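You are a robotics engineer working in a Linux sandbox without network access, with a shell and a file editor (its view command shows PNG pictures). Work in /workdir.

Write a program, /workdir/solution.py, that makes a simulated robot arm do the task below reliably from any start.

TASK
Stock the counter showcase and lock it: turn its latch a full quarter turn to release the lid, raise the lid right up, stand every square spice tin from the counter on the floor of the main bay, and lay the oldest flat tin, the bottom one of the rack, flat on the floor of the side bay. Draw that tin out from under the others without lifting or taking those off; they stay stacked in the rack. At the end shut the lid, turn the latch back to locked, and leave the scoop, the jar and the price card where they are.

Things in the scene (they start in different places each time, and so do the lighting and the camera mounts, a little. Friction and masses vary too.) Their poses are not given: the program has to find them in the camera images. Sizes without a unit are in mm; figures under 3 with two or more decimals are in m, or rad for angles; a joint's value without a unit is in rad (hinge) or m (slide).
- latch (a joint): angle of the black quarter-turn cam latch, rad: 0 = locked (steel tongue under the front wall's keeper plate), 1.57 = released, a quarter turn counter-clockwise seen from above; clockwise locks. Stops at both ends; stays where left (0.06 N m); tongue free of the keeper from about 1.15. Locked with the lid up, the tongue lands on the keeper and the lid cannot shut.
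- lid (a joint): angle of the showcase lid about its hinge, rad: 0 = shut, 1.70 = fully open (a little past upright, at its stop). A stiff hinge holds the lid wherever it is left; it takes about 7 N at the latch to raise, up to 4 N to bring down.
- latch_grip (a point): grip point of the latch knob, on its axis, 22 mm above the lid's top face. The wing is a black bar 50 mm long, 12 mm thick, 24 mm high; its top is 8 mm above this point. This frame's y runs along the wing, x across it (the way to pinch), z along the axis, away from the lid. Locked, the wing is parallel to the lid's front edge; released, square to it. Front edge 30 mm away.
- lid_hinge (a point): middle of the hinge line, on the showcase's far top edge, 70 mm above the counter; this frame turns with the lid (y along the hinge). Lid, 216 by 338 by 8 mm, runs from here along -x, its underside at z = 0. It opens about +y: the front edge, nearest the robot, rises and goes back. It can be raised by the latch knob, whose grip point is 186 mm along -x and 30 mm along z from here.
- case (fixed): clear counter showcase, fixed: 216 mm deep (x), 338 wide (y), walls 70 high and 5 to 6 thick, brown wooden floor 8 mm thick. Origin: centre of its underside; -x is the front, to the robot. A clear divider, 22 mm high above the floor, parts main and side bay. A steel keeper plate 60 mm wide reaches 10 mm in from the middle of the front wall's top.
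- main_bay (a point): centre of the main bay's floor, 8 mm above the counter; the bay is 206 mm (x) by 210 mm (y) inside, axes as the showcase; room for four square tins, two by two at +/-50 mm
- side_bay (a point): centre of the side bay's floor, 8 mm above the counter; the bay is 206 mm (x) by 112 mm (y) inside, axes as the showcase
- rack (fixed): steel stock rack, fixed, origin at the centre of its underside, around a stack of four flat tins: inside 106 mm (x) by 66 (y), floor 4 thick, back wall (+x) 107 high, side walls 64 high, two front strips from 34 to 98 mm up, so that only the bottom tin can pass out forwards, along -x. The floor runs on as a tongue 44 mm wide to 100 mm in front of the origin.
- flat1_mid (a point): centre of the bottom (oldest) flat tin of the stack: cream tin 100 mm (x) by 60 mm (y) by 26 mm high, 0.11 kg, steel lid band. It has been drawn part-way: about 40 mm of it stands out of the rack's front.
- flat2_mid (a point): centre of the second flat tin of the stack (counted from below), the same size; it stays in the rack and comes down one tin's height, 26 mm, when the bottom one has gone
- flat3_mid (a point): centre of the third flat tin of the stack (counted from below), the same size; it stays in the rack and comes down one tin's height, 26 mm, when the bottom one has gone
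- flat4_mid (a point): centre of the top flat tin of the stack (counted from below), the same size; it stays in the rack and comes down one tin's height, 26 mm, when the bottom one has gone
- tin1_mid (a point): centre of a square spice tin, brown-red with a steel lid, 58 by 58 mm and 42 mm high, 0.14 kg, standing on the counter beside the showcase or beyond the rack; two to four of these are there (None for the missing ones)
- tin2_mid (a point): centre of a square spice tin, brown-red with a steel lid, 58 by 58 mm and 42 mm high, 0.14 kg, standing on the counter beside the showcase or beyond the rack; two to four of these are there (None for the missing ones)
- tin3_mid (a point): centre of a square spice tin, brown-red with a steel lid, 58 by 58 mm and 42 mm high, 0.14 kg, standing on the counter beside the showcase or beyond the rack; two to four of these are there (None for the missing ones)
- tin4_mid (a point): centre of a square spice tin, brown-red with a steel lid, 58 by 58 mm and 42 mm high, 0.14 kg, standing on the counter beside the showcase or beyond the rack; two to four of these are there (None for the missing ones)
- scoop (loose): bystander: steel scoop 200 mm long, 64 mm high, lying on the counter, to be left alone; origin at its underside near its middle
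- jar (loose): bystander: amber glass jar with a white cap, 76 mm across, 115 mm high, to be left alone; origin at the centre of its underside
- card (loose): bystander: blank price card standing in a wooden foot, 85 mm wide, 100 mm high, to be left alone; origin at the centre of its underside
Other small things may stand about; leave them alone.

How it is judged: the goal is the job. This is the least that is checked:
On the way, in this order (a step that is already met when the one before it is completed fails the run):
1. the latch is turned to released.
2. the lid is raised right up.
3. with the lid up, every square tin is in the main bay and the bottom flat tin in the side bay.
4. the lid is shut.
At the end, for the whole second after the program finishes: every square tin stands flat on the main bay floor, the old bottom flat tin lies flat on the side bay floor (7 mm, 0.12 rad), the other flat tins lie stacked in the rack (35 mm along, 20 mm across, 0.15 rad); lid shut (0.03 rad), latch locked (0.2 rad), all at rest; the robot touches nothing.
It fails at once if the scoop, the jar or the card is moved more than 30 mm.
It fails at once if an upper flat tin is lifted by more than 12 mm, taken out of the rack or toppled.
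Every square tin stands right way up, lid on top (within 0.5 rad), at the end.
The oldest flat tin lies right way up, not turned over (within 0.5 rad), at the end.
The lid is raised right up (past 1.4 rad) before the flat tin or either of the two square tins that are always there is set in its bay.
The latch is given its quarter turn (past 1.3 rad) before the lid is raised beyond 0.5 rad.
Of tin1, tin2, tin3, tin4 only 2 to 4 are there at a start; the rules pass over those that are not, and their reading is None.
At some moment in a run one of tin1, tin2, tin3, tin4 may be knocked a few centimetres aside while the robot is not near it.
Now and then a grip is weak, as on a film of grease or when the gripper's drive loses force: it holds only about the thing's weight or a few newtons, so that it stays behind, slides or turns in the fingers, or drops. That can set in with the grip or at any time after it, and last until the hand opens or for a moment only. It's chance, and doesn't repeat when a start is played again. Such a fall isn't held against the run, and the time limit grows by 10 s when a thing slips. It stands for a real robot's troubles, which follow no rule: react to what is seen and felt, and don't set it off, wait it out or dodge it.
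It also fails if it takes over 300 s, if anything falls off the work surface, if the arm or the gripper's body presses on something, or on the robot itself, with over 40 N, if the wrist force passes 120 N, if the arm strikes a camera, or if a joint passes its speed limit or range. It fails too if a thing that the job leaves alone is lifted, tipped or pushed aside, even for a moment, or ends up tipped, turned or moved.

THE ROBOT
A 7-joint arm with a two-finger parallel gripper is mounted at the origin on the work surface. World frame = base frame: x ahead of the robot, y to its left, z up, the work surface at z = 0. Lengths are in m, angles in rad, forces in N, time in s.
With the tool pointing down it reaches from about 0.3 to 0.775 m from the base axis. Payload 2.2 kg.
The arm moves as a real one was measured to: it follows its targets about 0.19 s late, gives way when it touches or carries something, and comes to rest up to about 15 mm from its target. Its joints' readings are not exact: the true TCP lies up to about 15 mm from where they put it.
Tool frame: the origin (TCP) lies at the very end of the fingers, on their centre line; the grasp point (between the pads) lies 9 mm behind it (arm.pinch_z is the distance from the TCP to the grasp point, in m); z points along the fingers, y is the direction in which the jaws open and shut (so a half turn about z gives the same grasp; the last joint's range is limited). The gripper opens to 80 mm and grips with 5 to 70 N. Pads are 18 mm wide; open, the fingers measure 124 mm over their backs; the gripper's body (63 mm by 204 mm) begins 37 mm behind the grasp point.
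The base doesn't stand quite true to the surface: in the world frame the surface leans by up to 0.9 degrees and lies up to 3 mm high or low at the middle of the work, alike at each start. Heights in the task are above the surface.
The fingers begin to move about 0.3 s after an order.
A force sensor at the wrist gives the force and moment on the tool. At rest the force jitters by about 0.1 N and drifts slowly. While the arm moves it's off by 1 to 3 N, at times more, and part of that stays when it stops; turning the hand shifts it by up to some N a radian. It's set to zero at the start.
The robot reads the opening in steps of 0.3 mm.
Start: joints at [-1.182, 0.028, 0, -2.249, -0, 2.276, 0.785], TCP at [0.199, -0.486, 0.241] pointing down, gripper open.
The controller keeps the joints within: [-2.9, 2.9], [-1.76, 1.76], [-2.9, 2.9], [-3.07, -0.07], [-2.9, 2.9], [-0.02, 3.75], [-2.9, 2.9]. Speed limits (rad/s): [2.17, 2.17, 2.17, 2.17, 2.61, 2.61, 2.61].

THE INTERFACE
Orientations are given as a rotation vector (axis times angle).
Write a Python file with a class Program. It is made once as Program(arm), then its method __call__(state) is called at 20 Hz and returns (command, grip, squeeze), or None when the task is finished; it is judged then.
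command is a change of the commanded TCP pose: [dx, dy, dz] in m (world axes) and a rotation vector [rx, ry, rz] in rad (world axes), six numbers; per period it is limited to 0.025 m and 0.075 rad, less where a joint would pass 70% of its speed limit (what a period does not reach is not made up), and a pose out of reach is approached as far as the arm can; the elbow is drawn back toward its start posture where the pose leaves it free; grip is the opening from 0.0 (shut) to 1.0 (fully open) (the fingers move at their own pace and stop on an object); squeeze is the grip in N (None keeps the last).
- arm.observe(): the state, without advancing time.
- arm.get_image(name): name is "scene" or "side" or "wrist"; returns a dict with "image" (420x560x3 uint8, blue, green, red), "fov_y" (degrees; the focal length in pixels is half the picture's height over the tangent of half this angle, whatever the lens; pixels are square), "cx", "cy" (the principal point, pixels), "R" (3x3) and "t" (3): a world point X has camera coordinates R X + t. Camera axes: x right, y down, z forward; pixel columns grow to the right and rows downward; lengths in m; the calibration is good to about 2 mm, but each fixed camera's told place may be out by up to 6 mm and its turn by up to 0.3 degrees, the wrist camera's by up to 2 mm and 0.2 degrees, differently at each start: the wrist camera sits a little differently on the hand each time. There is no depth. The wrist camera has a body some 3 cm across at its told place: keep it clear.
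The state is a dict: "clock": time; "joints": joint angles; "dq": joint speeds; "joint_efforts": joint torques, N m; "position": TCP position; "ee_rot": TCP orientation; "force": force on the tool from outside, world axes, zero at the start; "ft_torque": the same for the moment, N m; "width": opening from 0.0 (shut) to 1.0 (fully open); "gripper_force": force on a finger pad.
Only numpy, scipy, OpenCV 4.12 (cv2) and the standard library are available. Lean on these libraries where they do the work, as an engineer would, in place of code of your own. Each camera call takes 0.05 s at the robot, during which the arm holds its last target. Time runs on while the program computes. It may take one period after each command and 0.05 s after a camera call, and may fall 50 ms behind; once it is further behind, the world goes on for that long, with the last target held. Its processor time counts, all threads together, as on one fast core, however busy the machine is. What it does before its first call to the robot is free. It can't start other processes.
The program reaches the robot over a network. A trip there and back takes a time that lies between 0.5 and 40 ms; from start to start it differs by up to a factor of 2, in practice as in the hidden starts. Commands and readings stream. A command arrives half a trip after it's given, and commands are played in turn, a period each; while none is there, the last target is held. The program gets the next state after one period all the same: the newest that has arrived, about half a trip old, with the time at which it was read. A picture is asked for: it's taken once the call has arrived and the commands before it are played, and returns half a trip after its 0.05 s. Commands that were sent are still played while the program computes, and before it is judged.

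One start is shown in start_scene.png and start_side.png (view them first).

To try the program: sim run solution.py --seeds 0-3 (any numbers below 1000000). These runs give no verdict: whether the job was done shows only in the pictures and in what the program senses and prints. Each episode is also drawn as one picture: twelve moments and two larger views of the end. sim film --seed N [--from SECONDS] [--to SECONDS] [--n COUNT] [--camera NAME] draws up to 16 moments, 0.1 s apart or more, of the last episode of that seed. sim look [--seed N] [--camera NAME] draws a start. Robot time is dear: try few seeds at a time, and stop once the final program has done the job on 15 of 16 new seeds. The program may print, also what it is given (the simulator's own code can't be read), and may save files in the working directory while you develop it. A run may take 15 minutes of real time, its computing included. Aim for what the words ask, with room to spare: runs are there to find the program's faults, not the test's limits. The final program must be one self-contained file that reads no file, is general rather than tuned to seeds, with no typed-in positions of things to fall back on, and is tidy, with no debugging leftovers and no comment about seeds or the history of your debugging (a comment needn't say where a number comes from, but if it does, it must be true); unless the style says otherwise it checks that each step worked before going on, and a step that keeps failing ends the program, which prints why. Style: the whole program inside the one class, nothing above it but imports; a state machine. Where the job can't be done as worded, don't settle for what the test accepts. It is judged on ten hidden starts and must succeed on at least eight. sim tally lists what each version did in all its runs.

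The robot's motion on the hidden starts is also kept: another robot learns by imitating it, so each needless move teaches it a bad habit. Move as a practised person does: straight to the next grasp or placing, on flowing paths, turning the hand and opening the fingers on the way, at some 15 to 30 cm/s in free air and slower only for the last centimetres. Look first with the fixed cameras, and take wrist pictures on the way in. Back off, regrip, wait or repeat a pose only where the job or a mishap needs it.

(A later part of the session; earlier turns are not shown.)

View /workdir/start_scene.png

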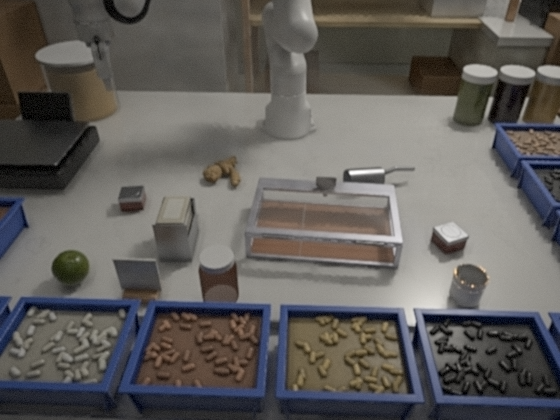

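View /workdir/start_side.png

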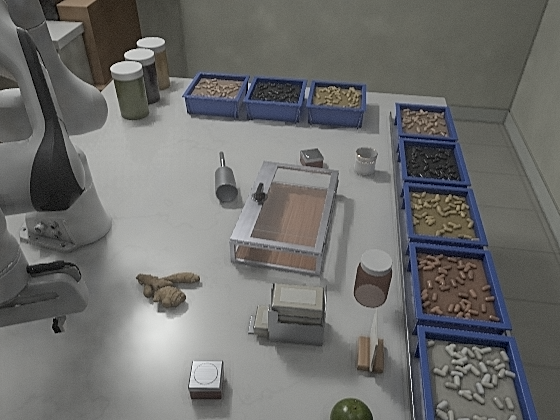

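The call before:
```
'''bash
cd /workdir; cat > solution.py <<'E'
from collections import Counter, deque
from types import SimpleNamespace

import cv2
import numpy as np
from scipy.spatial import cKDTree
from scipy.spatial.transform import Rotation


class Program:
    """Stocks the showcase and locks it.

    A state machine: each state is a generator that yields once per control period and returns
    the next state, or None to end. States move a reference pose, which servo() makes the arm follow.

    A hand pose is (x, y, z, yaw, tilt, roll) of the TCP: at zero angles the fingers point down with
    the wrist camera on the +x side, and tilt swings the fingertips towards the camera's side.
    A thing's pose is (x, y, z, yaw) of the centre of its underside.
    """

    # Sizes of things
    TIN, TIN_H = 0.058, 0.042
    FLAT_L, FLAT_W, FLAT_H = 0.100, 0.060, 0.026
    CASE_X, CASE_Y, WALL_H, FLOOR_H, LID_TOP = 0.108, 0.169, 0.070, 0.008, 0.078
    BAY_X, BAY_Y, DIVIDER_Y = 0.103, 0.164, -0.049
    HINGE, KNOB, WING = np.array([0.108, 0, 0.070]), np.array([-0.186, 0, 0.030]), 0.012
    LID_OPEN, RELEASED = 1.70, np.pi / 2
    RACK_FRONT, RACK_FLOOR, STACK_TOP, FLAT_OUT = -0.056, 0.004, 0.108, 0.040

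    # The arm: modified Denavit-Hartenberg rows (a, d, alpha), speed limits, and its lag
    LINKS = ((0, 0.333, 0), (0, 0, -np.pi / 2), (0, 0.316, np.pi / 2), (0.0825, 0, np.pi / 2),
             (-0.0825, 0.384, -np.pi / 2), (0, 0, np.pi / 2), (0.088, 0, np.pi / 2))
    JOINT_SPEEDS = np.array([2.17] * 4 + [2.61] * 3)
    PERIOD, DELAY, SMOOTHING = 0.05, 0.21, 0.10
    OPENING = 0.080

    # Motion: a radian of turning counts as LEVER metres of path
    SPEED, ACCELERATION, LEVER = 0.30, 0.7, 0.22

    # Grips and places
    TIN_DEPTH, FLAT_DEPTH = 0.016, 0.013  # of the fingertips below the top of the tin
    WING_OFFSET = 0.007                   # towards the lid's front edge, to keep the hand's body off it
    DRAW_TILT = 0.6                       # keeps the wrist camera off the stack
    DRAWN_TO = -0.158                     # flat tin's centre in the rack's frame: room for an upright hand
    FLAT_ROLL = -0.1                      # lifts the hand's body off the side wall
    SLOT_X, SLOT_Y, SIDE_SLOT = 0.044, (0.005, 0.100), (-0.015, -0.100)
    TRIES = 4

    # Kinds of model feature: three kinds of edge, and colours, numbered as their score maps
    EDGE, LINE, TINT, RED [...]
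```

        """Pick the flat tin up from above, when it lies free."""
        self.opening = self.OPENING
        if not (yield from self.reach(self.flat_grip, self.sight_flat, (0.17, 0.12, 0.08), 0.06, 0.022)):
            return self.retry("the flat tin was missed", self.find_target)
        return (yield from self.take_flat())

    def take_flat(self):
        if not (yield from self.pinch(self.FLAT_W, 50)):
            return self.retry("the flat tin was missed", self.find_target)
        self.take(self.flat.pose, (self.FLAT_L, self.FLAT_W, self.FLAT_H))
        self.slot = (*self.SIDE_SLOT, 0.0)
        return self.place

    def place(self):
        """Carry the tin in the hand to its slot, and lower it until the floor is felt."""
        held, flat = self.held, self.target is self.flat
        roll = self.FLAT_ROLL if flat else 0.0

        def hand():
            pose = np.r_[0, 0, 0, self.case.pose[3] + self.slot[2], 0, roll]
            floor = self.to_world(self.case.pose, (*self.slot[:2], self.FLOOR_H + abs(roll) * held.size[1] / 2))
            pose[:3] = floor - self.rotation(pose).apply(held.offset)
            return pose

        arrived = yield from self.reach(hand, lambda: self.sight(self.case, self.bays_near, 0.012, turn=0.02),
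                                        (0.15, 0.11), 0.075, 0.045, must_see=False)
        if arrived:
            arrived = yield from self.touch_down()
        self.held = None
        self.target.pose = np.r_[self.position() + self.measured_rotation().apply(held.offset), self.hand_yaw()]
        if not arrived or not self.holds(held.size[1], 0.006):
            return self.retry("a tin slipped from the fingers", self.find_target)
        if flat:
            self.flat_stocked = True
        else:
            self.tins = [tin for tin in self.tins if tin is not self.target]
            self.stocked.append(self.target)
        yield from self.let_go(held.size[1] + 0.010, self.recheck_tins)
        return self.choose

    def find_target(self):
        """After a mishap: let go, rise, and look where the tin has got to."""
        yield from self.let_go(self.OPENING)
        yield from self.rise(0.1)
        yield from self.settle(0.4)
        return None

    def finish(self):
        """Let go of the knob, rise clear, and see that all is shut and locked."""
        yield from self.let_go(0.044)
        yield from self.rise(0.07)
        yield from self.settle(0.3)
        self.read_lid_and_latch()
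        if self.lid > 0.05 or self.latch > 0.15:
            return self.retry("the showcase is not locked", self.grasp_knob)
        print("The showcase is stocked and locked.")
        return None

    # ------------------------------------------------------ grips and places

    def pinching(self, point, yaw, tilt=0.0):
        """The hand pose that has its grasp point at the given point."""
        pose = np.r_[point, yaw, tilt, 0]
        pose[:3] += self.rotation(pose).apply((0, 0, self.arm.pinch_z))
        return pose

    def case_at_knob(self, lid):
        share = np.clip(lid / self.LID_OPEN, 0, 1)
        return (1 - share) * self.case_shut.pose + share * self.case_open.pose

    def knob_pose(self, lid, latch):
        case = self.case_at_knob(lid)
        point = self.HINGE + self.rot_y(lid) @ (self.KNOB + self.rot_z(latch) @ (0, self.WING_OFFSET, 0))
        return self.pinching(self.to_world(case, point), case[3] - np.pi / 2 + latch)

    def hand_lid_angle(self):
        """The lid's angle, from where the hand that holds its knob is."""
        x, _, z = self.to_local(self.case_at_knob(self.lid), self.position() + (0, 0, self.arm.pinch_z)) - self.HINGE
        return np.arctan2(z, -x) - np.arctan2(self.KNOB[2], self.WING_OFFSET - self.KNOB[0])

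    def flat_out(self):
        """Where the flat tin's centre is along the rack's x."""
        return self.to_local(self.rack, self.flat.pose[:3])[0]

    def flat_grip(self):
        return np.r_[self.flat.pose[:3] + (0, 0, self.FLAT_H - self.FLAT_DEPTH), self.flat.pose[3], 0, 0]

    def choose_slot(self, tin):
        """A free slot (x, y, hand's yaw) in the showcase's frame. The far row is used only if the
        near one won't do, and is filled with the wrist camera turned away from the open lid."""
        def free(x):
            slots = [(x, y, np.pi if x > 0 else 0.0) for y in self.SLOT_Y]
            return [s for s in slots if all(np.abs(self.to_local(self.case.pose, t.pose[:3])[:2] - s[:2]).max() > 0.07
                                            for t in self.stocked)]

        near, far = free(-self.SLOT_X), free(self.SLOT_X)
        row = far if far and len(self.tins) > len(near) else near
        return min(row, key=lambda s: abs(s[1] - self.to_local(self.case.pose, tin.pose[:3])[1]))

    def choose_grip(self, tin, slot):
        """Which way round and how deep to grip a square tin: with room, and with little turning."""
        boxes, options = self.obstacles(), []
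        for turn in np.arange(-5, 6) * np.pi / 2:
            yaw = tin.pose[3] + turn
            if abs(np.pi / 4 + np.arctan2(tin.pose[1], tin.pose[0]) - yaw) > 2.6:
                continue
            turning = abs(yaw - self.ref[3]), abs(yaw - self.case.pose[3] - slot[2])
            for depth, cost in ((self.TIN_DEPTH, 0), (self.TIN_DEPTH - 0.004, 0.4)):
                pose = np.r_[tin.pose[:3] + (0, 0, self.TIN_H - depth), yaw, 0, 0]
                points = self.hand_points(pose[None], self.OPENING)
                room, loose_room = self.clearance(points, boxes)[0], self.bystanders.query(points[0])[0].min()
                cost += sum(turning) + 0.3 * max(turning) + 400 * max(0.014 - room, 0) + 150 * max(0.03 - loose_room, 0)
                options.append((cost, turn, depth))
        return min(options)[1:]

    def take(self, pose, size):
        """Note how a tin sits in the hand; the jaws have centred it."""
        offset = self.measured_rotation().inv().apply(pose[:3] - self.position()) * (1, 0, 1)
        self.held = SimpleNamespace(offset=offset, size=size)

    # ----------------------------------------------------------------- moves

    def reach(self, goal, look, looks, drop, entry, must_see=True):
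        """Go to goal() by a clear path that ends with a straight drop. Calls look() at the given
        distances from it and steers by the result. Enters the last `entry` metres only when lined up."""
        path = self.route(goal(), drop)
        looks, seen, spare_looks, waited = list(looks), not must_see, 3, 0
        shift, gate = np.zeros(6), SimpleNamespace(at=entry)
        self.in_contact = False
        for left, steered in self.follow(path, shift, gate, slow=0.02, creep=0.035 if self.held else 0.07):
            if left > entry + 0.01:
                self.rest_force += 0.25 * self.force()
            yield
            if self.held and not self.holds(self.held.size[1], 0.008):
                return self.halt()
            if np.linalg.norm(self.force()) > 8:
                self.halt()
                return np.linalg.norm(self.position() - goal()[:3]) < 0.006
            waiting = gate.at and left < entry + 0.002
            waited += bool(waiting)
            if looks and np.linalg.norm(self.position() - goal()[:3]) < looks[0] and left < looks[0] + 0.05:
                looks.pop(0)
                seen = look() or seen
            elif waiting and not looks and not seen:
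                if not spare_looks:
                    return False
                spare_looks -= 1
                seen = look()
            shift[:] = goal() - path[-1]
            askew = np.linalg.norm(self.error[:2]) + np.linalg.norm((shift - steered)[:3])
            if seen and (waited > 25 or not looks and left < entry + 0.03 and askew < 0.004):
                gate.at = 0.0
        return True

    def touch_down(self):
        """Sink until the floor takes the tin's weight."""
        self.in_contact = True
        for _ in range(30):
            if self.force()[2] > 3:
                return True
            self.ref[2] -= 0.0008
            yield
        return False

    def rise(self, height):
        self.in_contact = False
        for _ in self.follow([self.ref, self.ref + (0, 0, height, 0, 0, 0)]):
            yield

    def halt(self):
        """Stop where the hand is, without pressing on anything."""
        self.ref = self.expected - np.r_[self.error[:3], 0, 0, 0]
        self.history.clear()
        self.expected = self.ref.copy()
        return False

    def settle(self, seconds, done=lambda: False):
        for _ in range(round(seconds / self.PERIOD)):
            if done():
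                return
            yield

    def pinch(self, size, squeeze):
        """Shut the fingers; whether they have a thing of that size."""
        self.opening, self.squeeze = 0.0, squeeze
        start, widths = self.width(), deque(maxlen=3)
        for tick in range(40):
            yield
            widths.append(self.width())
            self.in_contact = self.in_contact or self.width() < start - 0.002
            if self.width() < start - 0.002 and tick > 6 and np.ptp(widths) < 0.0007:
                break
        return self.holds(size, 0.005)

    def let_go(self, opening, meanwhile=None):
        if self.in_contact:
            self.halt()
        self.opening = opening
        yield
        if meanwhile:
            meanwhile()
        enough = min(opening - 0.003, self.width() + 0.012)
        yield from self.settle(1.5, lambda: self.width() > enough)
        self.in_contact = False

    def follow(self, path, shift=None, gate=None, speed=SPEED, slow=0.0, creep=SPEED, linger=0.0):
        """Move the reference along a list of hand poses, within the limits of speed, acceleration and
        joint speed, at `creep` for the last `slow` metres. It is steered smoothly towards path + shift
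        and held gate.at metres short of the end. Yields the length left and the shift so far."""
        path = np.array(path)
        legs = np.diff(path, axis=0) * np.repeat((1, self.LEVER), 3)
        lengths = (np.linalg.norm(legs[:, :3], axis=1) ** 4 + np.linalg.norm(legs[:, 3:], axis=1) ** 4) ** 0.25 + 1e-9
        marks = np.r_[0, np.cumsum(lengths)]
        bend = np.linalg.norm(np.diff(legs[:, :3] / lengths[:, None], axis=0), axis=1) * 2 / (lengths[1:] + lengths[:-1])
        caps = np.r_[np.sqrt(1.2 / (bend + 1e-9)), creep, 0]
        cap_marks = np.r_[marks[1:-1], marks[-1] - slow, marks[-1]]

        def at(s):
            return np.array([np.interp(s, marks, column) for column in path.T])

        done, pace, steered = 0.0, 0.0, np.zeros(6)
        shift = np.zeros(6) if shift is None else shift
        while done < marks[-1] - 1e-5:
            stop = marks[-1] - (gate.at if gate else 0)
            ahead = np.maximum(np.r_[cap_marks, stop] - done - pace * self.PERIOD / 2, 0)
            limits = np.sqrt(np.r_[caps, 0] ** 2 + 2 * self.ACCELERATION * ahead)
            limits[:-3][cap_marks[:-2] < done] = speed
            pace = max(min(pace + self.ACCELERATION * self.PERIOD, speed, limits.min()), 0.01)
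            pace = min(pace, self.joint_pace(at(done) + steered, at(done + 0.005) + steered, 0.005))
            done = max(min(done + pace * self.PERIOD, stop), done)
            pull = 0.3 * (shift - steered)
            steered = steered + pull / max(1, np.abs(pull / np.repeat((0.005, 0.02), 3)).max())
            self.ref = at(done) + steered
            yield marks[-1] - done, steered
        self.ref = path[-1] + shift
        for _ in range(round(linger / self.PERIOD)):
            yield 0.0, shift

    # -------------------------------------------------------- path planning

    def route(self, goal, drop):
        """The shortest of a family of rounded up, over and down paths that keeps clear of things."""
        start, boxes = self.ref, self.obstacles()
        if np.linalg.norm(start[:2] - goal[:2]) < 0.015 and abs(start[3] - goal[3]) < 0.3 and start[2] > goal[2] + 0.03:
            return np.linspace(start, goal, 20)
        opening = self.held.size[1] if self.held else max(self.opening, self.width())
        up = np.array([0, 0, 1, 0, 0, 0])
        tight = self.clearance(self.hand_points(start[None], opening), self.obstacles(True))[0] < 0.04
        lift = (0.055 if self.in_case(start, 0.1) else 0.035) if tight else 0.0
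        back = np.r_[self.rot_z(self.case.pose[3])[:, 0], 0, 0, 0]
        paths = []
        for more in (0, 0.03, 0.06):
            for height in np.arange(0.12, 0.36, 0.04):
                a, b = start + lift * up + more * up, goal + drop * up
                first, last = a + 0.03 * up * bool(lift), b + 0.035 * up
                first[2], last[2] = max(first[2], height), max(last[2], height)
                for share, pull in ((0.5, 0), (0.5, 0.06), (0.5, 0.13), (0.75, 0.1), (0.25, 0.1)):
                    via = first + share * (last - first) - pull * back
                    corners = np.array([a, first, via, last, b])
                    length = np.linalg.norm(np.diff(corners[:, :3], axis=0), axis=1).sum() + more
                    paths.append((round(length, 4), corners))
        best = None
        for _, corners in sorted(dict(paths).items()):
            curve = self.rounded(corners)
            gaps = np.abs(curve[:, None] - (start, goal))[..., [0, 1, 3]] * (1, 1, 0.1)
            wanted = np.minimum(0.022, 0.3 * np.linalg.norm(gaps, axis=2).min(1))
            test = np.flatnonzero(wanted > 0.002)[::3]
            room = self.clearance(self.hand_points(curve[test], opening), boxes) - wanted[test]
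            margin = room.min(initial=1.0)
            if best is None or margin > best[0] + 0.001:
                best = margin, curve
            if margin > 0:
                break
        return np.vstack([np.linspace(start, best[1][0], 6)[:-1], best[1], np.linspace(best[1][-1], goal, 8)[1:]])

    @staticmethod
    def rounded(corners):
        """The quadratic B-spline of a row of corners."""
        ends = np.vstack([corners[0], (corners[1:-2] + corners[2:-1]) / 2, corners[-1]])
        u = np.linspace(0, 1, 16, endpoint=False)[:, None]
        arcs = [(1 - u) ** 2 * a + 2 * u * (1 - u) * c + u ** 2 * b for a, c, b in zip(ends, corners[1:-1], ends[1:])]
        return np.vstack([*arcs, corners[-1]])

    def obstacles(self, everything=False):
        """Boxes (turn, centre, half size) for the showcase, the rack and the tins not being handled."""
        def box(pose, low, high, turn=np.eye(3), about=np.zeros(3)):
            low, high = np.array(low), np.array(high)
            return self.rot_z(pose[3]) @ turn, self.to_world(pose, about + turn @ (low + high) / 2), (high - low) / 2

        case, x, y, h = self.case.pose, self.CASE_X, self.CASE_Y, self.WALL_H
        lid, rack = (self.rot_y(self.lid), self.HINGE), np.r_[self.rack[:2], case[2], self.rack[3]]
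        boxes = [box(case, (-x, -y, -0.1), (-x + 0.015, y, h)), box(case, (self.BAY_X, -y, -0.1), (x, y, h)),
                 box(case, (-x, -y, -0.1), (x, -self.BAY_Y, h)), box(case, (-x, self.BAY_Y, -0.1), (x, y, h)),
                 box(case, (-x, self.DIVIDER_Y - 0.003, -0.1), (x, self.DIVIDER_Y + 0.003, 0.03)),
                 box(case, (-2 * x, -y, 0), (0, y, 0.008), *lid),
                 box(case, (-0.211, -0.025, -0.02 * (self.lid > 0.5)), (-0.161, 0.025, 0.038), *lid),
                 box(rack, (self.RACK_FRONT, -0.037, -0.1), (0.056, 0.037, self.STACK_TOP))]
        h = self.TIN / 2
        things = [(tin, (h, h, self.TIN_H)) for tin in self.tins + self.stocked]
        things.append((self.flat, (self.FLAT_L / 2, self.FLAT_W / 2, self.FLAT_H)))
        boxes += [box(thing.pose, (-size[0], -size[1], -0.1), size) for thing, size in things
                  if everything or thing is not self.target]
        return [np.array(part) for part in zip(*boxes)]

    def hand_points(self, poses, opening):
        """Points on the fingers, body, camera, wrist and load, for each of the hand poses."""
        def grid(*axes):
            return np.stack(np.meshgrid(*axes), -1).reshape(-1, 3)

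        sides, half = np.array([-1, 1]), opening / 2
        ring = np.arange(8) * np.pi / 4
        parts = [grid(0.01 * sides, np.r_[half * sides, (half + 0.013) * sides], 0),
                 grid(0.01 * sides, (half + 0.022) * sides, -0.03),
                 grid(0.0315 * sides, np.linspace(-0.102, 0.102, 9), (-0.046, -0.11)),
                 grid(0, 0.102 * sides, (-0.046, -0.11)),
                 grid(0.074 + 0.017 * sides, 0.016 * sides, -0.093 + 0.017 * sides),
                 np.c_[0.055 * np.cos(ring), 0.055 * np.sin(ring), np.full(8, -0.2)]]
        if self.held:
            parts.append(self.held.offset + grid(*(np.array([-0.5, 0, 0.5]) * s for s in self.held.size[:2]), 0))
        return np.vstack(parts) @ self.rotation(poses).as_matrix().transpose(0, 2, 1) + poses[:, None, :3]

    @staticmethod
    def clearance(points, boxes):
        """For each set of points, its least distance to a box; negative inside one."""
        turns, centres, halves = (part.astype(np.float32) for part in boxes)
        local = (points.reshape(1, -1, 3).astype(np.float32) - centres[:, None]) @ turns
        x, y, z = np.moveaxis(np.abs(local) - halves[:, None], -1, 0)
        outside = np.sqrt(np.maximum(x, 0) ** 2 + np.maximum(y, 0) ** 2 + np.maximum(z, 0) ** 2)
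        distance = outside + np.minimum(np.maximum(np.maximum(x, y), z), 0)
        return distance.min(0).reshape(points.shape[:2]).min(1)

    # ---------------------------------------------------------- arm control

    def start_servo(self):
        self.sent = self.position(), self.measured_rotation()
        x_axis = self.sent[1].apply((1, 0, 0))
        self.ref = np.r_[self.position(), np.arctan2(x_axis[1], x_axis[0]), 0, 0]
        self.expected = self.ref.copy()

    def servo(self):
        """The command for the reference pose. In free air a bias is integrated that cancels the
        arm's sag and friction: its miss from where its lag alone would have put it."""
        now = self.state["clock"]
        elapsed = max(now - self.history[-1][0], 0.01) if self.history else self.PERIOD
        self.history.append((now, self.ref.copy()))
        times, refs = zip(*self.history)
        late = np.array([np.interp(now - self.DELAY, times, column) for column in np.transpose(refs)])
        step = (late - self.expected) * (1 - np.exp(-elapsed / self.SMOOTHING))
        self.expected = self.expected + step
        self.error = np.r_[self.expected[:3] - self.position(),
                           (self.rotation(self.expected) * self.measured_rotation().inv()).as_rotvec()]
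        if not self.in_contact:
            self.bias += 2.5 * self.PERIOD * self.error / (1 + (np.linalg.norm(step[:3]) / elapsed / 0.12) ** 2)
        move = self.ref[:3] + self.bias[:3] - self.sent[0]
        turn = (Rotation.from_rotvec(self.bias[3:]) * self.rotation(self.ref) * self.sent[1].inv()).as_rotvec()
        command = np.r_[move, turn] / max(1, np.linalg.norm(move) / 0.024, np.linalg.norm(turn) / 0.074)
        self.sent = self.sent[0] + command[:3], Rotation.from_rotvec(command[3:]) * self.sent[1]
        return command

    def kinematics(self, joints):
        """TCP position, orientation and the inverse of the Jacobian."""
        frame, axes, origins = np.eye(4), [], []
        for (a, d, alpha), q in zip(self.LINKS, joints):
            c, s, ca, sa = np.cos(q), np.sin(q), np.cos(alpha), np.sin(alpha)
            frame = frame @ [[c, -s, 0, a], [s * ca, c * ca, -sa, -d * sa], [s * sa, c * sa, ca, d * ca], [0, 0, 0, 1]]
            axes.append(frame[:3, 2])
            origins.append(frame[:3, 3])
        tcp = origins[-1] + 0.2192 * axes[-1]
        jacobian = np.hstack([np.cross(axes, tcp - origins), axes]).T
        return tcp, Rotation.from_matrix(frame[:3, :3] @ self.rot_z(-np.pi / 4)), np.linalg.pinv(jacobian)

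    def joint_pace(self, here, there, length):
        """The speed along a piece of path at which no joint passes 55% of its limit."""
        joints, turn = np.array(self.state["joints"]), self.rotation(here)
        for _ in range(2):
            tcp, orientation, inverse = self.kinematics(joints)
            joints = joints + inverse @ np.r_[here[:3] - tcp, (turn * orientation.inv()).as_rotvec()]
        rates = inverse @ np.r_[there[:3] - here[:3], (self.rotation(there) * turn.inv()).as_rotvec()] / length
        return 0.55 / (np.abs(rates / self.JOINT_SPEEDS).max() + 1e-9)

    def position(self):
        return np.array(self.state["position"])

    def measured_rotation(self):
        return Rotation.from_rotvec(self.state["ee_rot"])

    def hand_yaw(self):
        return self.expected[3] + (self.measured_rotation() * self.rotation(self.expected).inv()).as_rotvec()[2]

    def width(self):
        return self.state["width"] * self.OPENING

    def holds(self, size, tolerance):
        return abs(self.width() - size) < tolerance

    def force(self):
        return self.state["force"] - self.rest_force

    def tare(self):
        self.rest_force = np.array(self.state["force"])

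    # -------------------------------------------------------------- geometry

    @staticmethod
    def rotation(pose):
        return Rotation.from_euler("ZYX", pose[..., 3:] * (1, -1, 1) + (0, 0, np.pi))

    @staticmethod
    def rot_y(angle):
        c, s = np.cos(angle), np.sin(angle)
        return np.array([[c, 0, s], [0, 1, 0], [-s, 0, c]])

    @staticmethod
    def rot_z(angle):
        c, s = np.cos(angle), np.sin(angle)
        return np.array([[c, -s, 0], [s, c, 0], [0, 0, 1]])

    def to_local(self, pose, points):
        return (points - pose[:3]) @ self.rot_z(pose[3])

    def to_world(self, pose, points):
        return np.asarray(points) @ self.rot_z(pose[3]).T + pose[:3]

    def in_case(self, point, margin=0.0):
        x, y, _ = np.abs(self.to_local(self.case.pose, point[:3]))
        return x < self.CASE_X + margin and y < self.CASE_Y + margin

    # ----------------------------------------------------------------- models
    # A model is an array with a row per feature: point, tangent, the normals of the two
    # faces that meet there (it is seen when either faces the camera), and kind.

    @staticmethod
    def segment(a, b, count, face=(0, 0, 1), other=None, kind=EDGE):
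        a, b = np.array(a, float), np.array(b, float)
        points = a + np.outer((np.arange(count) + 0.5) / count * 0.9 + 0.05, b - a)
        rest = np.r_[(b - a) / np.linalg.norm(b - a), face, face if other is None else other, kind]
        return np.hstack([points, np.tile(rest, (count, 1))])

    def outline(self, x0, x1, y0, y1, z, nx, ny, kind=EDGE, upright=False):
        """A level rectangle, on a top face or, if upright, round the sides of a box."""
        sides = [((x0, y0), (x1, y0), nx, (0, -1, 0)), ((x1, y0), (x1, y1), ny, (1, 0, 0)),
                 ((x1, y1), (x0, y1), nx, (0, 1, 0)), ((x0, y1), (x0, y0), ny, (-1, 0, 0))]
        return np.vstack([self.segment((*a, z), (*b, z), n, out if upright else (0, 0, 1), kind=kind)
                          for a, b, n, out in sides])

    def rectangle(self, x, y, z, nx, ny, kind=EDGE, upright=False):
        return self.outline(-x, x, -y, y, z, nx, ny, kind, upright)

    def corners(self, x, y, z0, z1, count):
        """The four upright edges of a box."""
        return np.vstack([self.segment((i * x, j * y, z0), (i * x, j * y, z1), count, (i, 0, 0), (0, j, 0))
                          for i in (-1, 1) for j in (-1, 1)])

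    @staticmethod
    def arc(radius, z, angles, kind=EDGE):
        return np.array([[radius * c, radius * s, z, -s, c, 0, 0, 0, 1, 0, 0, 1, kind]
                         for c, s in zip(np.cos(angles), np.sin(angles))])

    @staticmethod
    def moved(model, turn, shift):
        out = model.copy()
        out[:, :12] = (model[:, :12].reshape(-1, 3) @ turn.T).reshape(-1, 12)
        out[:, :3] += shift
        return out

    def build_models(self):
        """Models named far are for the fixed cameras, the others for the wrist camera."""
        line, ring = self.segment, self.rectangle
        h, top = self.TIN / 2, self.TIN_H
        red_sides = np.vstack([ring(h, h, z, 4, 4, self.RED, True) for z in (0.010, 0.022)])
        self.tin_far = np.vstack([
            ring(h, h, top, 5, 5), ring(h, h, 0.001, 4, 4, upright=True), ring(h, h, 0.031, 4, 4, upright=True),
            self.corners(h, h, 0.004, 0.036, 2), red_sides, ring(h - 0.01, h - 0.01, top, 2, 2, self.NOT_RED),
            ring(h + 0.012, h + 0.012, 0, 3, 3, self.NOT_RED, True)])
        self.tin_ring = self.arc(0.022, top + 0.0005, np.arange(40) * np.pi / 20, self.LINE)
        self.tin_near = np.vstack([ring(h - 0.0007, h - 0.0007, top, 10, 10), red_sides[::4]])

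        x, y, z = self.CASE_X, self.CASE_Y, self.LID_TOP
        self.lid_frame = np.vstack([ring(x, y, z, 10, 14), self.outline(-0.064, 0.092, -0.153, 0.153, z, 8, 12)])
        self.case_far = np.vstack([
            self.lid_frame, ring(x, y, 0.001, 8, 10, upright=True), self.corners(x, y, 0.01, 0.07, 2),
            ring(x, y, 0.028, 8, 10, self.WOOD, True), ring(x, y, 0.050, 8, 10, self.WOOD, True),
            self.outline(-x + 0.01, x - 0.008, -y + 0.008, y - 0.008, z, 4, 6, self.NOT_RED),
            line((-0.078, -0.02, 0.098), (-0.078, 0.02, 0.098), 8, kind=self.DARK)])
        flanks = np.r_[np.linspace(-0.7, 0.7, 6), np.pi + np.linspace(-0.7, 0.7, 6)]
        self.knob_near = np.vstack([
            ring(0.0057, 0.0245, 0.008, 3, 10), self.arc(0.015, -0.016, flanks), self.arc(0.020, -0.020, flanks),
            line((0, -0.022, 0.008), (0, 0.022, 0.008), 8, kind=self.DARK), self.arc(0.011, -0.016, flanks[::2], self.DARK)])
        self.front_strip = np.vstack([line((-x, -0.12, z), (-x, 0.12, z), 14), line((-0.064, -0.12, z), (-0.064, 0.12, z), 14)])
        self.bays_near = np.vstack([
            ring(self.BAY_X - 0.001, self.BAY_Y - 0.001, self.FLOOR_H, 20, 28, self.TINT),
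            ring(x, y, self.WALL_H, 12, 16),
            line((-0.1, self.DIVIDER_Y, 0.03), (0.1, self.DIVIDER_Y, 0.03), 16, kind=self.LINE)])

        a, b, z = self.FLAT_L / 2, self.FLAT_W / 2, self.STACK_TOP
        end, low, side = -a - self.FLAT_OUT, self.RACK_FLOOR + self.FLAT_H, (0, -1, 0)
        self.rack_far = np.vstack([
            ring(a, b, z, 8, 6), ring(0.035, 0.018, z, 5, 3), ring(0.043, 0.024, z, 6, 3, self.CREAM),
            ring(0.056, 0.036, 0.001, 8, 6, upright=True), self.corners(0.056, 0.036, 0.005, 0.064, 3),
            line((-0.04, -0.036, 0.064), (0.05, -0.036, 0.064), 6, side), line((end, -b, low), (end, b, low), 5, side),
            line((end, -b, low), (-0.06, -b, low), 3, side), line((end, b, low), (-0.07, b, low), 2, side)])
        self.rack_near = np.vstack(
            [line((-0.056, s * y, 0.036), (-0.056, s * y, 0.098), 8, (-1, 0, 0)) for s in (-1, 1) for y in (0.0205, 0.036)]
            + [line((-0.056, s * 0.021, 0.098), (-0.056, s * 0.036, 0.098), 4) for s in (-1, 1)]
            + [line((-0.1, -0.022, 0.004), (-0.1, 0.022, 0.004), 8), self.outline(-0.035, 0.035, -0.018, 0.018, z, 8, 6, self.TINT)])
        self.flat_near = np.vstack([
            ring(a - 0.001, b - 0.0013, self.FLAT_H, 22, 14, self.TINT), ring(0.035, 0.018, self.FLAT_H, 20, 10, self.TINT),
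            ring(0.042, 0.024, self.FLAT_H, 10, 5, self.CREAM)])

    def flat_model(self, showing):
        """The part of the flat tin that lies within `showing` of its front end."""
        return self.flat_near[self.flat_near[:, 0] < showing - self.FLAT_L / 2]

    def lid_model(self, lid, latch):
        """The knob and the lid's frame, in the showcase's frame."""
        knob = self.moved(self.knob_near, self.rot_z(latch), self.KNOB)
        frame = self.moved(np.vstack([self.front_strip, self.lid_frame]), np.eye(3), -self.HINGE)
        return self.moved(np.vstack([knob, frame]), self.rot_y(lid), self.HINGE)

    # ------------------------------------------------------- finding things

    @staticmethod
    def track(pose):
        """A pose from the fixed cameras, with its covariance as seen from the hand."""
        return SimpleNamespace(pose=np.array(pose), spread=np.diag([0.012, 0.012, 0.008, 0.05]) ** 2)

    def find_fixture(self, views, model):
        """Search the arm's whole reach for a fixture that faces the robot."""
        pose, _ = self.search(views, model, np.array([0.54, 0, 0, 0]), (0.2, 0.5, 0), 0.01, (-0.16, 0, 0.16), 2)
        pose, _ = self.search(views, model, pose, (0.016, 0.016, 0), 0.004, np.linspace(-0.16, 0.16, 9))
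        return self.polish(views, model, pose, 0.045)

    def find_tins(self, views):
        """Square tins standing on the counter, from their red sides."""
        found, edges = [], self.tin_far[self.tin_far[:, 12] < 0]
        for view in views:
            red = (self.score_maps(view, 1)[self.RED] > 0.5).astype(np.uint8)
            _, _, stats, centres = cv2.connectedComponentsWithStats(red)
            for area, centre in zip(stats[1:, cv2.CC_STAT_AREA], centres[1:]):
                side = self.back_project(view, centre, 0.016)
                away = (side - view.eye)[:2]
                guess = np.r_[side[:2] + 0.025 * away / np.linalg.norm(away), 0, 0]
                if not 20 < area < 700 or not 0.28 < np.hypot(*guess[:2]) < 0.8 or self.in_case(guess, 0.01):
                    continue
                if any(np.hypot(*(guess - tin)[:2]) < 0.03 for tin in found):
                    continue
                pose, _ = self.search(views, self.tin_far, guess, (0.024, 0.024, 0), 0.004, np.arange(9) * np.pi / 18)
                pose, _ = self.polish(views, self.tin_far, pose, 0.12)
                outlined = np.mean([self.search([v], edges, pose, (0.006, 0.006, 0), 0.003, [0])[1] for v in views])
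                if outlined > 0.56 and all(np.hypot(*(pose - tin)[:2]) > 0.045 for tin in found):
                    found.append(pose)
        return found

    def find_bystanders(self, views):
        """Points at the height of the hand's body that both fixed cameras see as part of some unknown thing."""
        points = np.moveaxis(np.mgrid[0.2:0.82:0.01, -0.62:0.62:0.01, 0.02:0.125:0.02], 0, -1)
        taken = np.ones(points.shape[:3], bool)
        known = [(self.case_seen, (-0.118, -0.18, 0), (0.118, 0.18, 0.09)), (self.rack, (-0.11, -0.045, 0), (0, 0.045, 0.04)),
                 (self.rack, (-0.065, -0.045, 0), (0.065, 0.045, 0.12))]
        known += [(tin.pose, (-0.038, -0.038, 0), (0.038, 0.038, 0.05)) for tin in self.tins]
        for view in views:
            pixels = cv2.GaussianBlur(view.pixels, (0, 0), 0.8)
            slope = np.hypot(cv2.Sobel(pixels[..., 0], -1, 1, 0), cv2.Sobel(pixels[..., 0], -1, 0, 1)) / 8
            thing = ((slope > 0.03) | (np.abs(pixels[..., 1:]).max(2) > 0.1)).astype(np.uint8)
            for pose, low, high in known:
                self.paint(thing, view, self.to_world(pose, self.box_corners(low, high)), 0)
            thing = cv2.morphologyEx(thing, cv2.MORPH_CLOSE, cv2.getStructuringElement(cv2.MORPH_ELLIPSE, (25, 25)))
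            u, v = np.moveaxis(np.rint(self.project(view, points)).astype(int), -1, 0)
            taken &= thing[np.clip(v, 0, thing.shape[0] - 1), np.clip(u, 0, thing.shape[1] - 1)] > 0
        return points[np.logical_and.accumulate(taken, axis=2) & (points[..., 2] > 0.05)]

    def recheck_tins(self):
        """See whether a tin still on the counter has been knocked aside."""
        if not self.tins:
            return
        view = self.make_view(self.arm.get_image("scene"))
        for tin in self.tins:
            _, stayed = self.search([view], self.tin_far, tin.pose, (0.012, 0.012, 0), 0.003, (-0.08, 0, 0.08))
            if stayed < 0.6:
                pose, score = self.search([view], self.tin_far, tin.pose, (0.08, 0.08, 0), 0.005, np.arange(-3, 3) * np.pi / 12)
                if score > 0.62 and all(np.hypot(*(pose - t.pose)[:2]) > 0.045 for t in self.tins if t is not tin):
                    tin.pose = pose

    def read_lid_and_latch(self):
        """Both angles, from a wrist picture taken above the knob."""
        view = self.wrist_view()

        def score(lid, latch):
            return self.search([view], self.lid_model(lid, latch), self.case_at_knob(lid), (0.004, 0.004, 0), 0.002, [0], 2)[1]

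        self.lid = max(np.clip(self.lid + np.arange(-10, 11) * 0.03, 0, self.LID_OPEN), key=lambda a: score(a, self.latch))
        if self.lid < 0.1:
            self.latch = max(np.linspace(0, self.RELEASED, 21), key=lambda a: score(self.lid, a))

    def sight_tin(self, tin):
        """The lid's outline gives the tin's yaw, and the ring on it the position."""
        view = self.wrist_view()
        pose, score = self.search([view], self.tin_near, tin.pose, (0.018, 0.018, 0), 0.003, np.arange(-2, 3) * 0.07, 2)
        if score < 0.55:
            pose, score = self.search([view], self.tin_near, tin.pose, (0.07, 0.07, 0), 0.004, np.arange(-5, 5) * np.pi / 20, 2)
            if score < 0.55:
                return False
            tin.spread = np.diag([0.05, 0.05, 0.008, 0.8]) ** 2
        pose, outline, found = self.refine(view, self.tin_near, pose)
        ring_pose, ring, ring_found = self.refine(view, self.tin_ring, pose)
        if ring_found > 0.45:
            self.fuse(tin, ring_pose, ring + np.diag([0, 0, 0, outline[3, 3]]))
        elif found > 0.4:
            self.fuse(tin, pose, outline / 9)
        return ring_found > 0.45 or found > 0.4

    def sight_flat(self):
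        showing = self.RACK_FRONT - self.flat_out() + self.FLAT_L / 2
        return self.sight(self.flat, self.flat_model(showing), 0.02)

    def sight(self, thing, model, span, turn=0.06):
        """Correct a tracked pose from a wrist picture; whether the thing was seen."""
        view = self.wrist_view()
        spans = np.clip(2 * np.sqrt(np.diag(thing.spread)[:3]), 0.004, (span, span, 0.008))
        pose, score = self.search([view], model, thing.pose, spans, 0.004, np.array([-1, 0, 1]) * turn, 2)
        pose, information, found = self.refine(view, model, pose)
        if found > 0.3:
            self.fuse(thing, pose, information)
        return found > 0.3

    @staticmethod
    def fuse(thing, pose, information):
        """Kalman update. The joint readings' error drifts from one picture to the next."""
        spread = thing.spread + np.diag([0.0015, 0.0015, 0.0012, 0.004]) ** 2
        noise = np.linalg.inv(information / 2 + np.eye(4)) + np.diag([0.0005, 0.0005, 0.0005, 0.003]) ** 2
        gain = spread @ np.linalg.inv(spread + noise)
        thing.pose, thing.spread = thing.pose + gain @ (pose - thing.pose), spread - gain @ spread

    # ------------------------------------------------------- picture matching

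    def fixed_views(self):
        return [self.make_view(shot) for shot in [self.arm.get_image(name) for name in ("scene", "side")]]

    def wrist_view(self):
        """A wrist picture, with the fingers and their load marked as hiding what is behind."""
        view = self.make_view(self.arm.get_image("wrist"))
        middle, gap = 280, int(122 * min(self.width(), self.opening or 1) / self.OPENING) - 4
        for side in (-1, 1):
            finger = [(gap, 310), (gap + 70, 310), (gap + 110, 345), (gap + 200, 395), (gap + 200, 420), (gap, 420)]
            cv2.fillConvexPoly(view.hidden, np.array([(middle + side * u, v) for u, v in finger]), 1)
        if self.held:
            half = np.array(self.held.size) * (0.5, 0.5, 1) + 0.004
            load = self.held.offset + self.box_corners(-half, half * (1, 1, 0))
            self.paint(view.hidden, view, view.eye + self.measured_rotation().apply(load - (0.074, 0, -0.093)), 1)
        return view

    @staticmethod
    def box_corners(low, high):
        return np.stack(np.meshgrid(*zip(low, high)), -1).reshape(-1, 3)

    def paint(self, mask, view, points, value):
        cv2.fillConvexPoly(mask, cv2.convexHull(self.project(view, points).astype(np.int32)), value)

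    @staticmethod
    def make_view(shot):
        """A picture as log brightness, redness and yellowness, with its camera."""
        smooth = cv2.GaussianBlur(shot["image"].astype(np.float32), (0, 0), 0.8)
        mix = np.array([[0.25, 0.5, 0.25], [0, -1, 1], [-1, 1, 0]], np.float32)
        pixels = cv2.transform(cv2.log(smooth + 10), mix)
        pixels -= np.median(pixels[140:320:6, 100:400:6].reshape(-1, 3), axis=0)
        turn, shift = np.array(shot["R"]), np.array(shot["t"])
        focal = pixels.shape[0] / 2 / np.tan(np.radians(shot["fov_y"]) / 2)
        lens = np.array([[focal, 0, shot["cx"]], [0, focal, shot["cy"]], [0, 0, 1]])
        return SimpleNamespace(pixels=pixels, matrix=lens @ turn, eye=-turn.T @ shift,
                               hidden=np.zeros(pixels.shape[:2], np.uint8), maps={})

    @staticmethod
    def project(view, points):
        p = (points - view.eye) @ view.matrix.T
        return p[..., :2] / np.maximum(p[..., 2:], 1e-3)

    @staticmethod
    def back_project(view, pixel, z):
        ray = np.linalg.solve(view.matrix, [*pixel, 1.0])
        return view.eye + ray * (z - view.eye[2]) / ray[2]

    @staticmethod
    def score_maps(view, shrink):
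        """How well each pixel shows an edge in each of 8 directions, and each of the colours."""
        if shrink not in view.maps:
            pixels = cv2.resize(view.pixels, None, fx=1 / shrink, fy=1 / shrink, interpolation=cv2.INTER_AREA)
            weights, total = np.array([1, 2.5, 2.5], np.float32), np.ones((1, 3), np.float32)
            gx, gy = (cv2.Sobel(pixels, -1, i, 1 - i, scale=1 / 8) * weights for i in (1, 0))
            cos2, sin2, power = (cv2.transform(g, total) for g in (gx * gx - gy * gy, 2 * gx * gy, gx * gx + gy * gy))
            gain = np.sqrt(power) / (np.sqrt(power) + 0.025) / (power + 1e-9)
            cos2, sin2 = cos2 * gain, sin2 * gain
            maps = []
            for angle in np.arange(8) * np.pi / 4:
                along = np.maximum(cv2.addWeighted(cos2, np.cos(angle), sin2, np.sin(angle), 0), 0)
                maps.append(cv2.blur(along * along, (3, 3)) * 1.6)
            light, red, yellow = cv2.split(pixels)
            maps += [np.clip(m, 0, 1) for m in (
                (red - yellow - 0.03) / 0.12, (0.13 - red) / 0.08, (red - 0.04) / 0.08,
                np.minimum(yellow / 0.04, (0.1 - np.abs(red)) / 0.04), (-light - 0.4) / 0.5)]
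            maps = np.array(maps)
            hidden = view.hidden[::shrink, ::shrink] > 0
            hidden[[0, -1]] = hidden[:, [0, -1]] = True
            maps[:, hidden] = 0.2
            view.maps[shrink] = maps
        return view.maps[shrink]

    def facing(self, view, model):
        """The features of a placed model that face the camera, their pixels and edge normals."""
        ray = view.eye - model[:, :3]
        ray /= np.linalg.norm(ray, axis=1, keepdims=True)
        model = model[np.maximum((ray * model[:, 6:9]).sum(1), (ray * model[:, 9:12]).sum(1)) > 0.15]
        pixel = self.project(view, model[:, :3])
        along = self.project(view, model[:, :3] + 1e-3 * model[:, 3:6]) - pixel
        along /= np.linalg.norm(along, axis=1, keepdims=True) + 1e-9
        return model, pixel, np.c_[along[:, 1], -along[:, 0]]

    def match(self, view, model, centre, shifts, shrink):
        """Mean feature score of a turned model at centre + each of the shifts."""
        maps = self.score_maps(view, shrink)
        model, _, normal = self.facing(view, self.moved(model, np.eye(3), centre))
        if len(model) == 0:
            return np.zeros(len(shifts))
        direction = np.rint(np.arctan2(normal[:, 1], normal[:, 0]) * 8 / np.pi) % 8
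        layer = np.where(model[:, 12] < 0, direction, model[:, 12]).astype(np.int32)
        a = ((model[:, :3] - view.eye) @ view.matrix.T).astype(np.float32)
        b = (shifts @ view.matrix.T).astype(np.float32)
        scale = 1 / (shrink * np.maximum(b[:, 2:] + a[:, 2], 1e-3))
        _, rows, cols = maps.shape
        u = np.clip((b[:, :1] + a[:, 0]) * scale + 0.5 / shrink, 0, cols - 1).astype(np.int32)
        v = np.clip((b[:, 1:2] + a[:, 1]) * scale + 0.5 / shrink, 0, rows - 1).astype(np.int32)
        return maps.take((layer * rows + v) * cols + u).mean(1)

    def search(self, views, model, pose, span, step, turns, shrink=1):
        """Best pose on a grid round the given one, and its score."""
        axes = [np.arange(-round(s / step), round(s / step) + 1) * step for s in span]
        shifts = np.stack(np.meshgrid(*axes, indexing="ij"), -1).reshape(-1, 3)
        best, best_score = pose, -1.0
        for yaw in pose[3] + np.asarray(turns):
            turned = self.moved(model, self.rot_z(yaw), 0)
            score = np.mean([self.match(view, turned, pose[:3], shifts, shrink) for view in views], axis=0)
            if score.max() > best_score:
                best, best_score = np.r_[pose[:3] + shifts[score.argmax()], yaw], score.max()
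        return best, best_score

    def polish(self, views, model, pose, turn):
        """Fit each fixed view on its own, as their calibrations differ; mean pose and each score."""
        fits, turns = [], np.linspace(-turn, turn, 7)
        for view in views:
            fit, _ = self.search([view], model, pose, (0.012, 0.012, 0), 0.003, turns)
            fits.append(self.search([view], model, fit, (0.002, 0.002, 0), 0.001, turns / 4))
        poses, scores = (np.array(part) for part in zip(*fits))
        return np.average(poses, axis=0, weights=scores ** 3 + 1e-9), scores

    def refine(self, view, model, pose):
        """Pull a model's edges onto a picture's: pose, its information matrix, share of edges found."""
        model = model[model[:, 12] < 0]
        rows, cols = view.hidden.shape
        start, give = pose, np.diag(1 / np.array([0.02, 0.02, 0.02, 0.2]) ** 2)
        for reach in (6, 3.5, 2):
            seen, pixel, normal = self.facing(view, self.moved(model, self.rot_z(pose[3]), pose[:3]))
            u, v = np.clip(pixel, 0, (cols - 1, rows - 1)).astype(int).T
            keep = (view.hidden[v, u] == 0) & (u > 5) & (v > 5) & (u < cols - 6) & (v < rows - 6)
            if keep.sum() < 16:
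                return start, np.zeros((4, 4)), 0.0
            seen, pixel, normal = seen[keep], pixel[keep], normal[keep]
            miss, strength = self.nearest_edges(view, pixel, normal, seen[:, 12:], reach)
            moves = [*np.eye(3), np.cross((0, 0, 1), seen[:, :3] - pose[:3])]
            slopes = np.array([((self.project(view, seen[:, :3] + 1e-4 * m) - pixel) * normal).sum(1) for m in moves]).T / 1e-4
            step = np.zeros(4)
            for scale in (1, 0.5, 0.3, 0.3):
                weight = strength / (1 + ((miss - slopes @ step) / (scale * reach)) ** 2)
                information = slopes.T * weight @ slopes
                step = np.linalg.solve(information + give, slopes.T @ (weight * miss) + give @ (start - pose))
            pose = pose + step
        return pose, information, weight.mean()

    def nearest_edges(self, view, pixel, normal, kind, reach):
        """How many pixels along its normal each feature's edge lies, and how clear it is, from 0 to 1."""
        steps = np.arange(-reach - 2, reach + 2.1, 0.5)
        across = pixel[:, None] + steps[:, None] * normal[:, None]
        along = np.c_[-normal[:, 1], normal[:, 0]][:, None]
        profile = sum(cv2.remap(view.pixels, (across + k * along).astype(np.float32), None, cv2.INTER_LINEAR)
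                      for k in (-2, 0, 2)) / 3
        response = np.select(
            [kind == self.EDGE, kind == self.TINT],
            [np.linalg.norm((profile[:, 4:-2] - profile[:, 2:-4]) * (1, 2.5, 2.5), axis=2),
             np.linalg.norm(profile[:, 6:, 1:] - profile[:, :-6, 1:], axis=2)],
            np.abs(profile[:, 6:, 0] + profile[:, :-6, 0] - 2 * profile[:, 3:-3, 0]))
        steps, inner = steps[3:-3], response[:, 1:-1]
        ranked = inner * (inner >= response[:, 2:]) * (inner >= response[:, :-2]) * np.exp(-0.5 * (steps[1:-1] / reach) ** 2)
        at, best = ranked.argmax(1) + 1, ranked.max(1)
        before, peak, after = (response[np.arange(len(at)), at + k] for k in (-1, 0, 1))
        miss = steps[at] + 0.5 * np.clip(0.5 * (after - before) / (2 * peak - before - after + 1e-6), -1, 1)
        return miss, best ** 2 / (best ** 2 + 0.015 ** 2)
E
cat > dev/tail.py <<'E'


import pickle, time, os, traceback
Base = Program
class Program(Base):
    def __init__(s, arm):
        s.L=dict(ticks=[],pics=[],fits=[],ev=[]); s.fn='/workdir/data/run_%d_%d.pkl'%(time.time()*1000,os.getpid()); s.last=None
        outer=s
        class A:
            pinch_z=arm.pinch_z
            def get_image(a,n):
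                c=arm.get_image(n); outer.L['pics'].append((outer.state['clock'],n,c,outer.name(),dict(outer.state),outer.held,outer.opening)); return c
        s.real=arm
        Base.__init__(s,A())
    def name(s): return s.activity.__name__ if s.activity else 'end'
    def refine(s,view,model,pose):
        r=Base.refine(s,view,model,pose); s.L['fits'].append((len(s.L['pics'])-1,model,pose.copy(),r,view.hidden)); return r
    def route(s,goal,drop):
        t=time.process_time(); r=Base.route(s,goal,drop); s.L['ev'].append((s.state['clock'],'route',r,time.process_time()-t,s.obstacles(),s.held,s.opening)); return r
    def __call__(s,st):
        t=time.process_time()
        try: r=Base.__call__(s,st)
        except Exception:
            print(traceback.format_exc()); r=None
        s.L['ticks'].append(dict(st=st,name=s.name(),ref=s.ref.copy(),exp=s.expected.copy(),err=s.error.copy(),bias=s.bias.copy(),F=s.force(),contact=s.in_contact,cpu=time.process_time()-t,op=s.opening,sq=s.squeeze,lid=s.lid))
        if s.name()!=s.last: s.last=s.name(); s.L['ev'].append((st['clock'],s.last))
        if r is None or len(s.L['ticks'])%400==0:
            if r is None:
                print(s.fn); print(' '.join('%s@%.1f'%(e[1],e[0]) for e in s.L['ev'] if len(e)==2))
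                for n in('scene','side'): s.arm.get_image(n)
            s.L['final']={k:getattr(s,k,None) for k in('case','case_seen','case_shut','case_open','rack','flat','stocked','tins')}
            if r is None: pickle.dump(s.L,open(s.fn,'wb'))
        return r
E
cat > dev/go.sh <<'E'
#!/bin/bash
cd /workdir; cat solution.py dev/tail.py $2 > dev/logged.py
sim run dev/logged.py --seeds $1 > /tmp/o.txt 2>&1
python3 - <<'P'
import re,os
t=open('/tmp/o.txt').read()
for blk in re.split(r'(?m)^(?=seed \d+:)',t):
    m=re.match(r'seed (\d+):.*?(/workdir/data/run_\S+.pkl)',blk,re.S)
    if m: os.rename(m[2],'/workdir/data/r%s.pkl'%m[1])
print(re.sub(r' */workdir/data/run_\S+\n','',t))
P
E
chmod +x dev/go.sh; time dev/go.sh 1
```

```text
seed 1: ran (11.37 s, 0.21 s of it while the program computed)
  peaks (forces smoothed over 0.04 s; joint_speed as a share of its limit): {'wrist_N': 17.82, 'joint_speed': 0.53}
  printed:
    Traceback (most recent call last):
      File "/workdir/dev/logged.py", line 1056, in __call__
        try: r=Base.__call__(s,st)
               ~~~~~~~~~~~~~^^^^^^
      File "/workdir/dev/logged.py", line 74, in __call__
        next(self.activity)
        ~~~~^^^^^^^^^^^^^^^
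    TypeError: 'method' object is not an iterator
    
    survey@0.0 grasp_knob@0.0 turn_latch@5.1 swing_lid@6.8 grasp_tin@9.9
seed 1 drawn, picture: /workdir/pics/film_18_1.png
1 run


real	0m21.783s
user	0m0.083s
sys	0m0.005s
```

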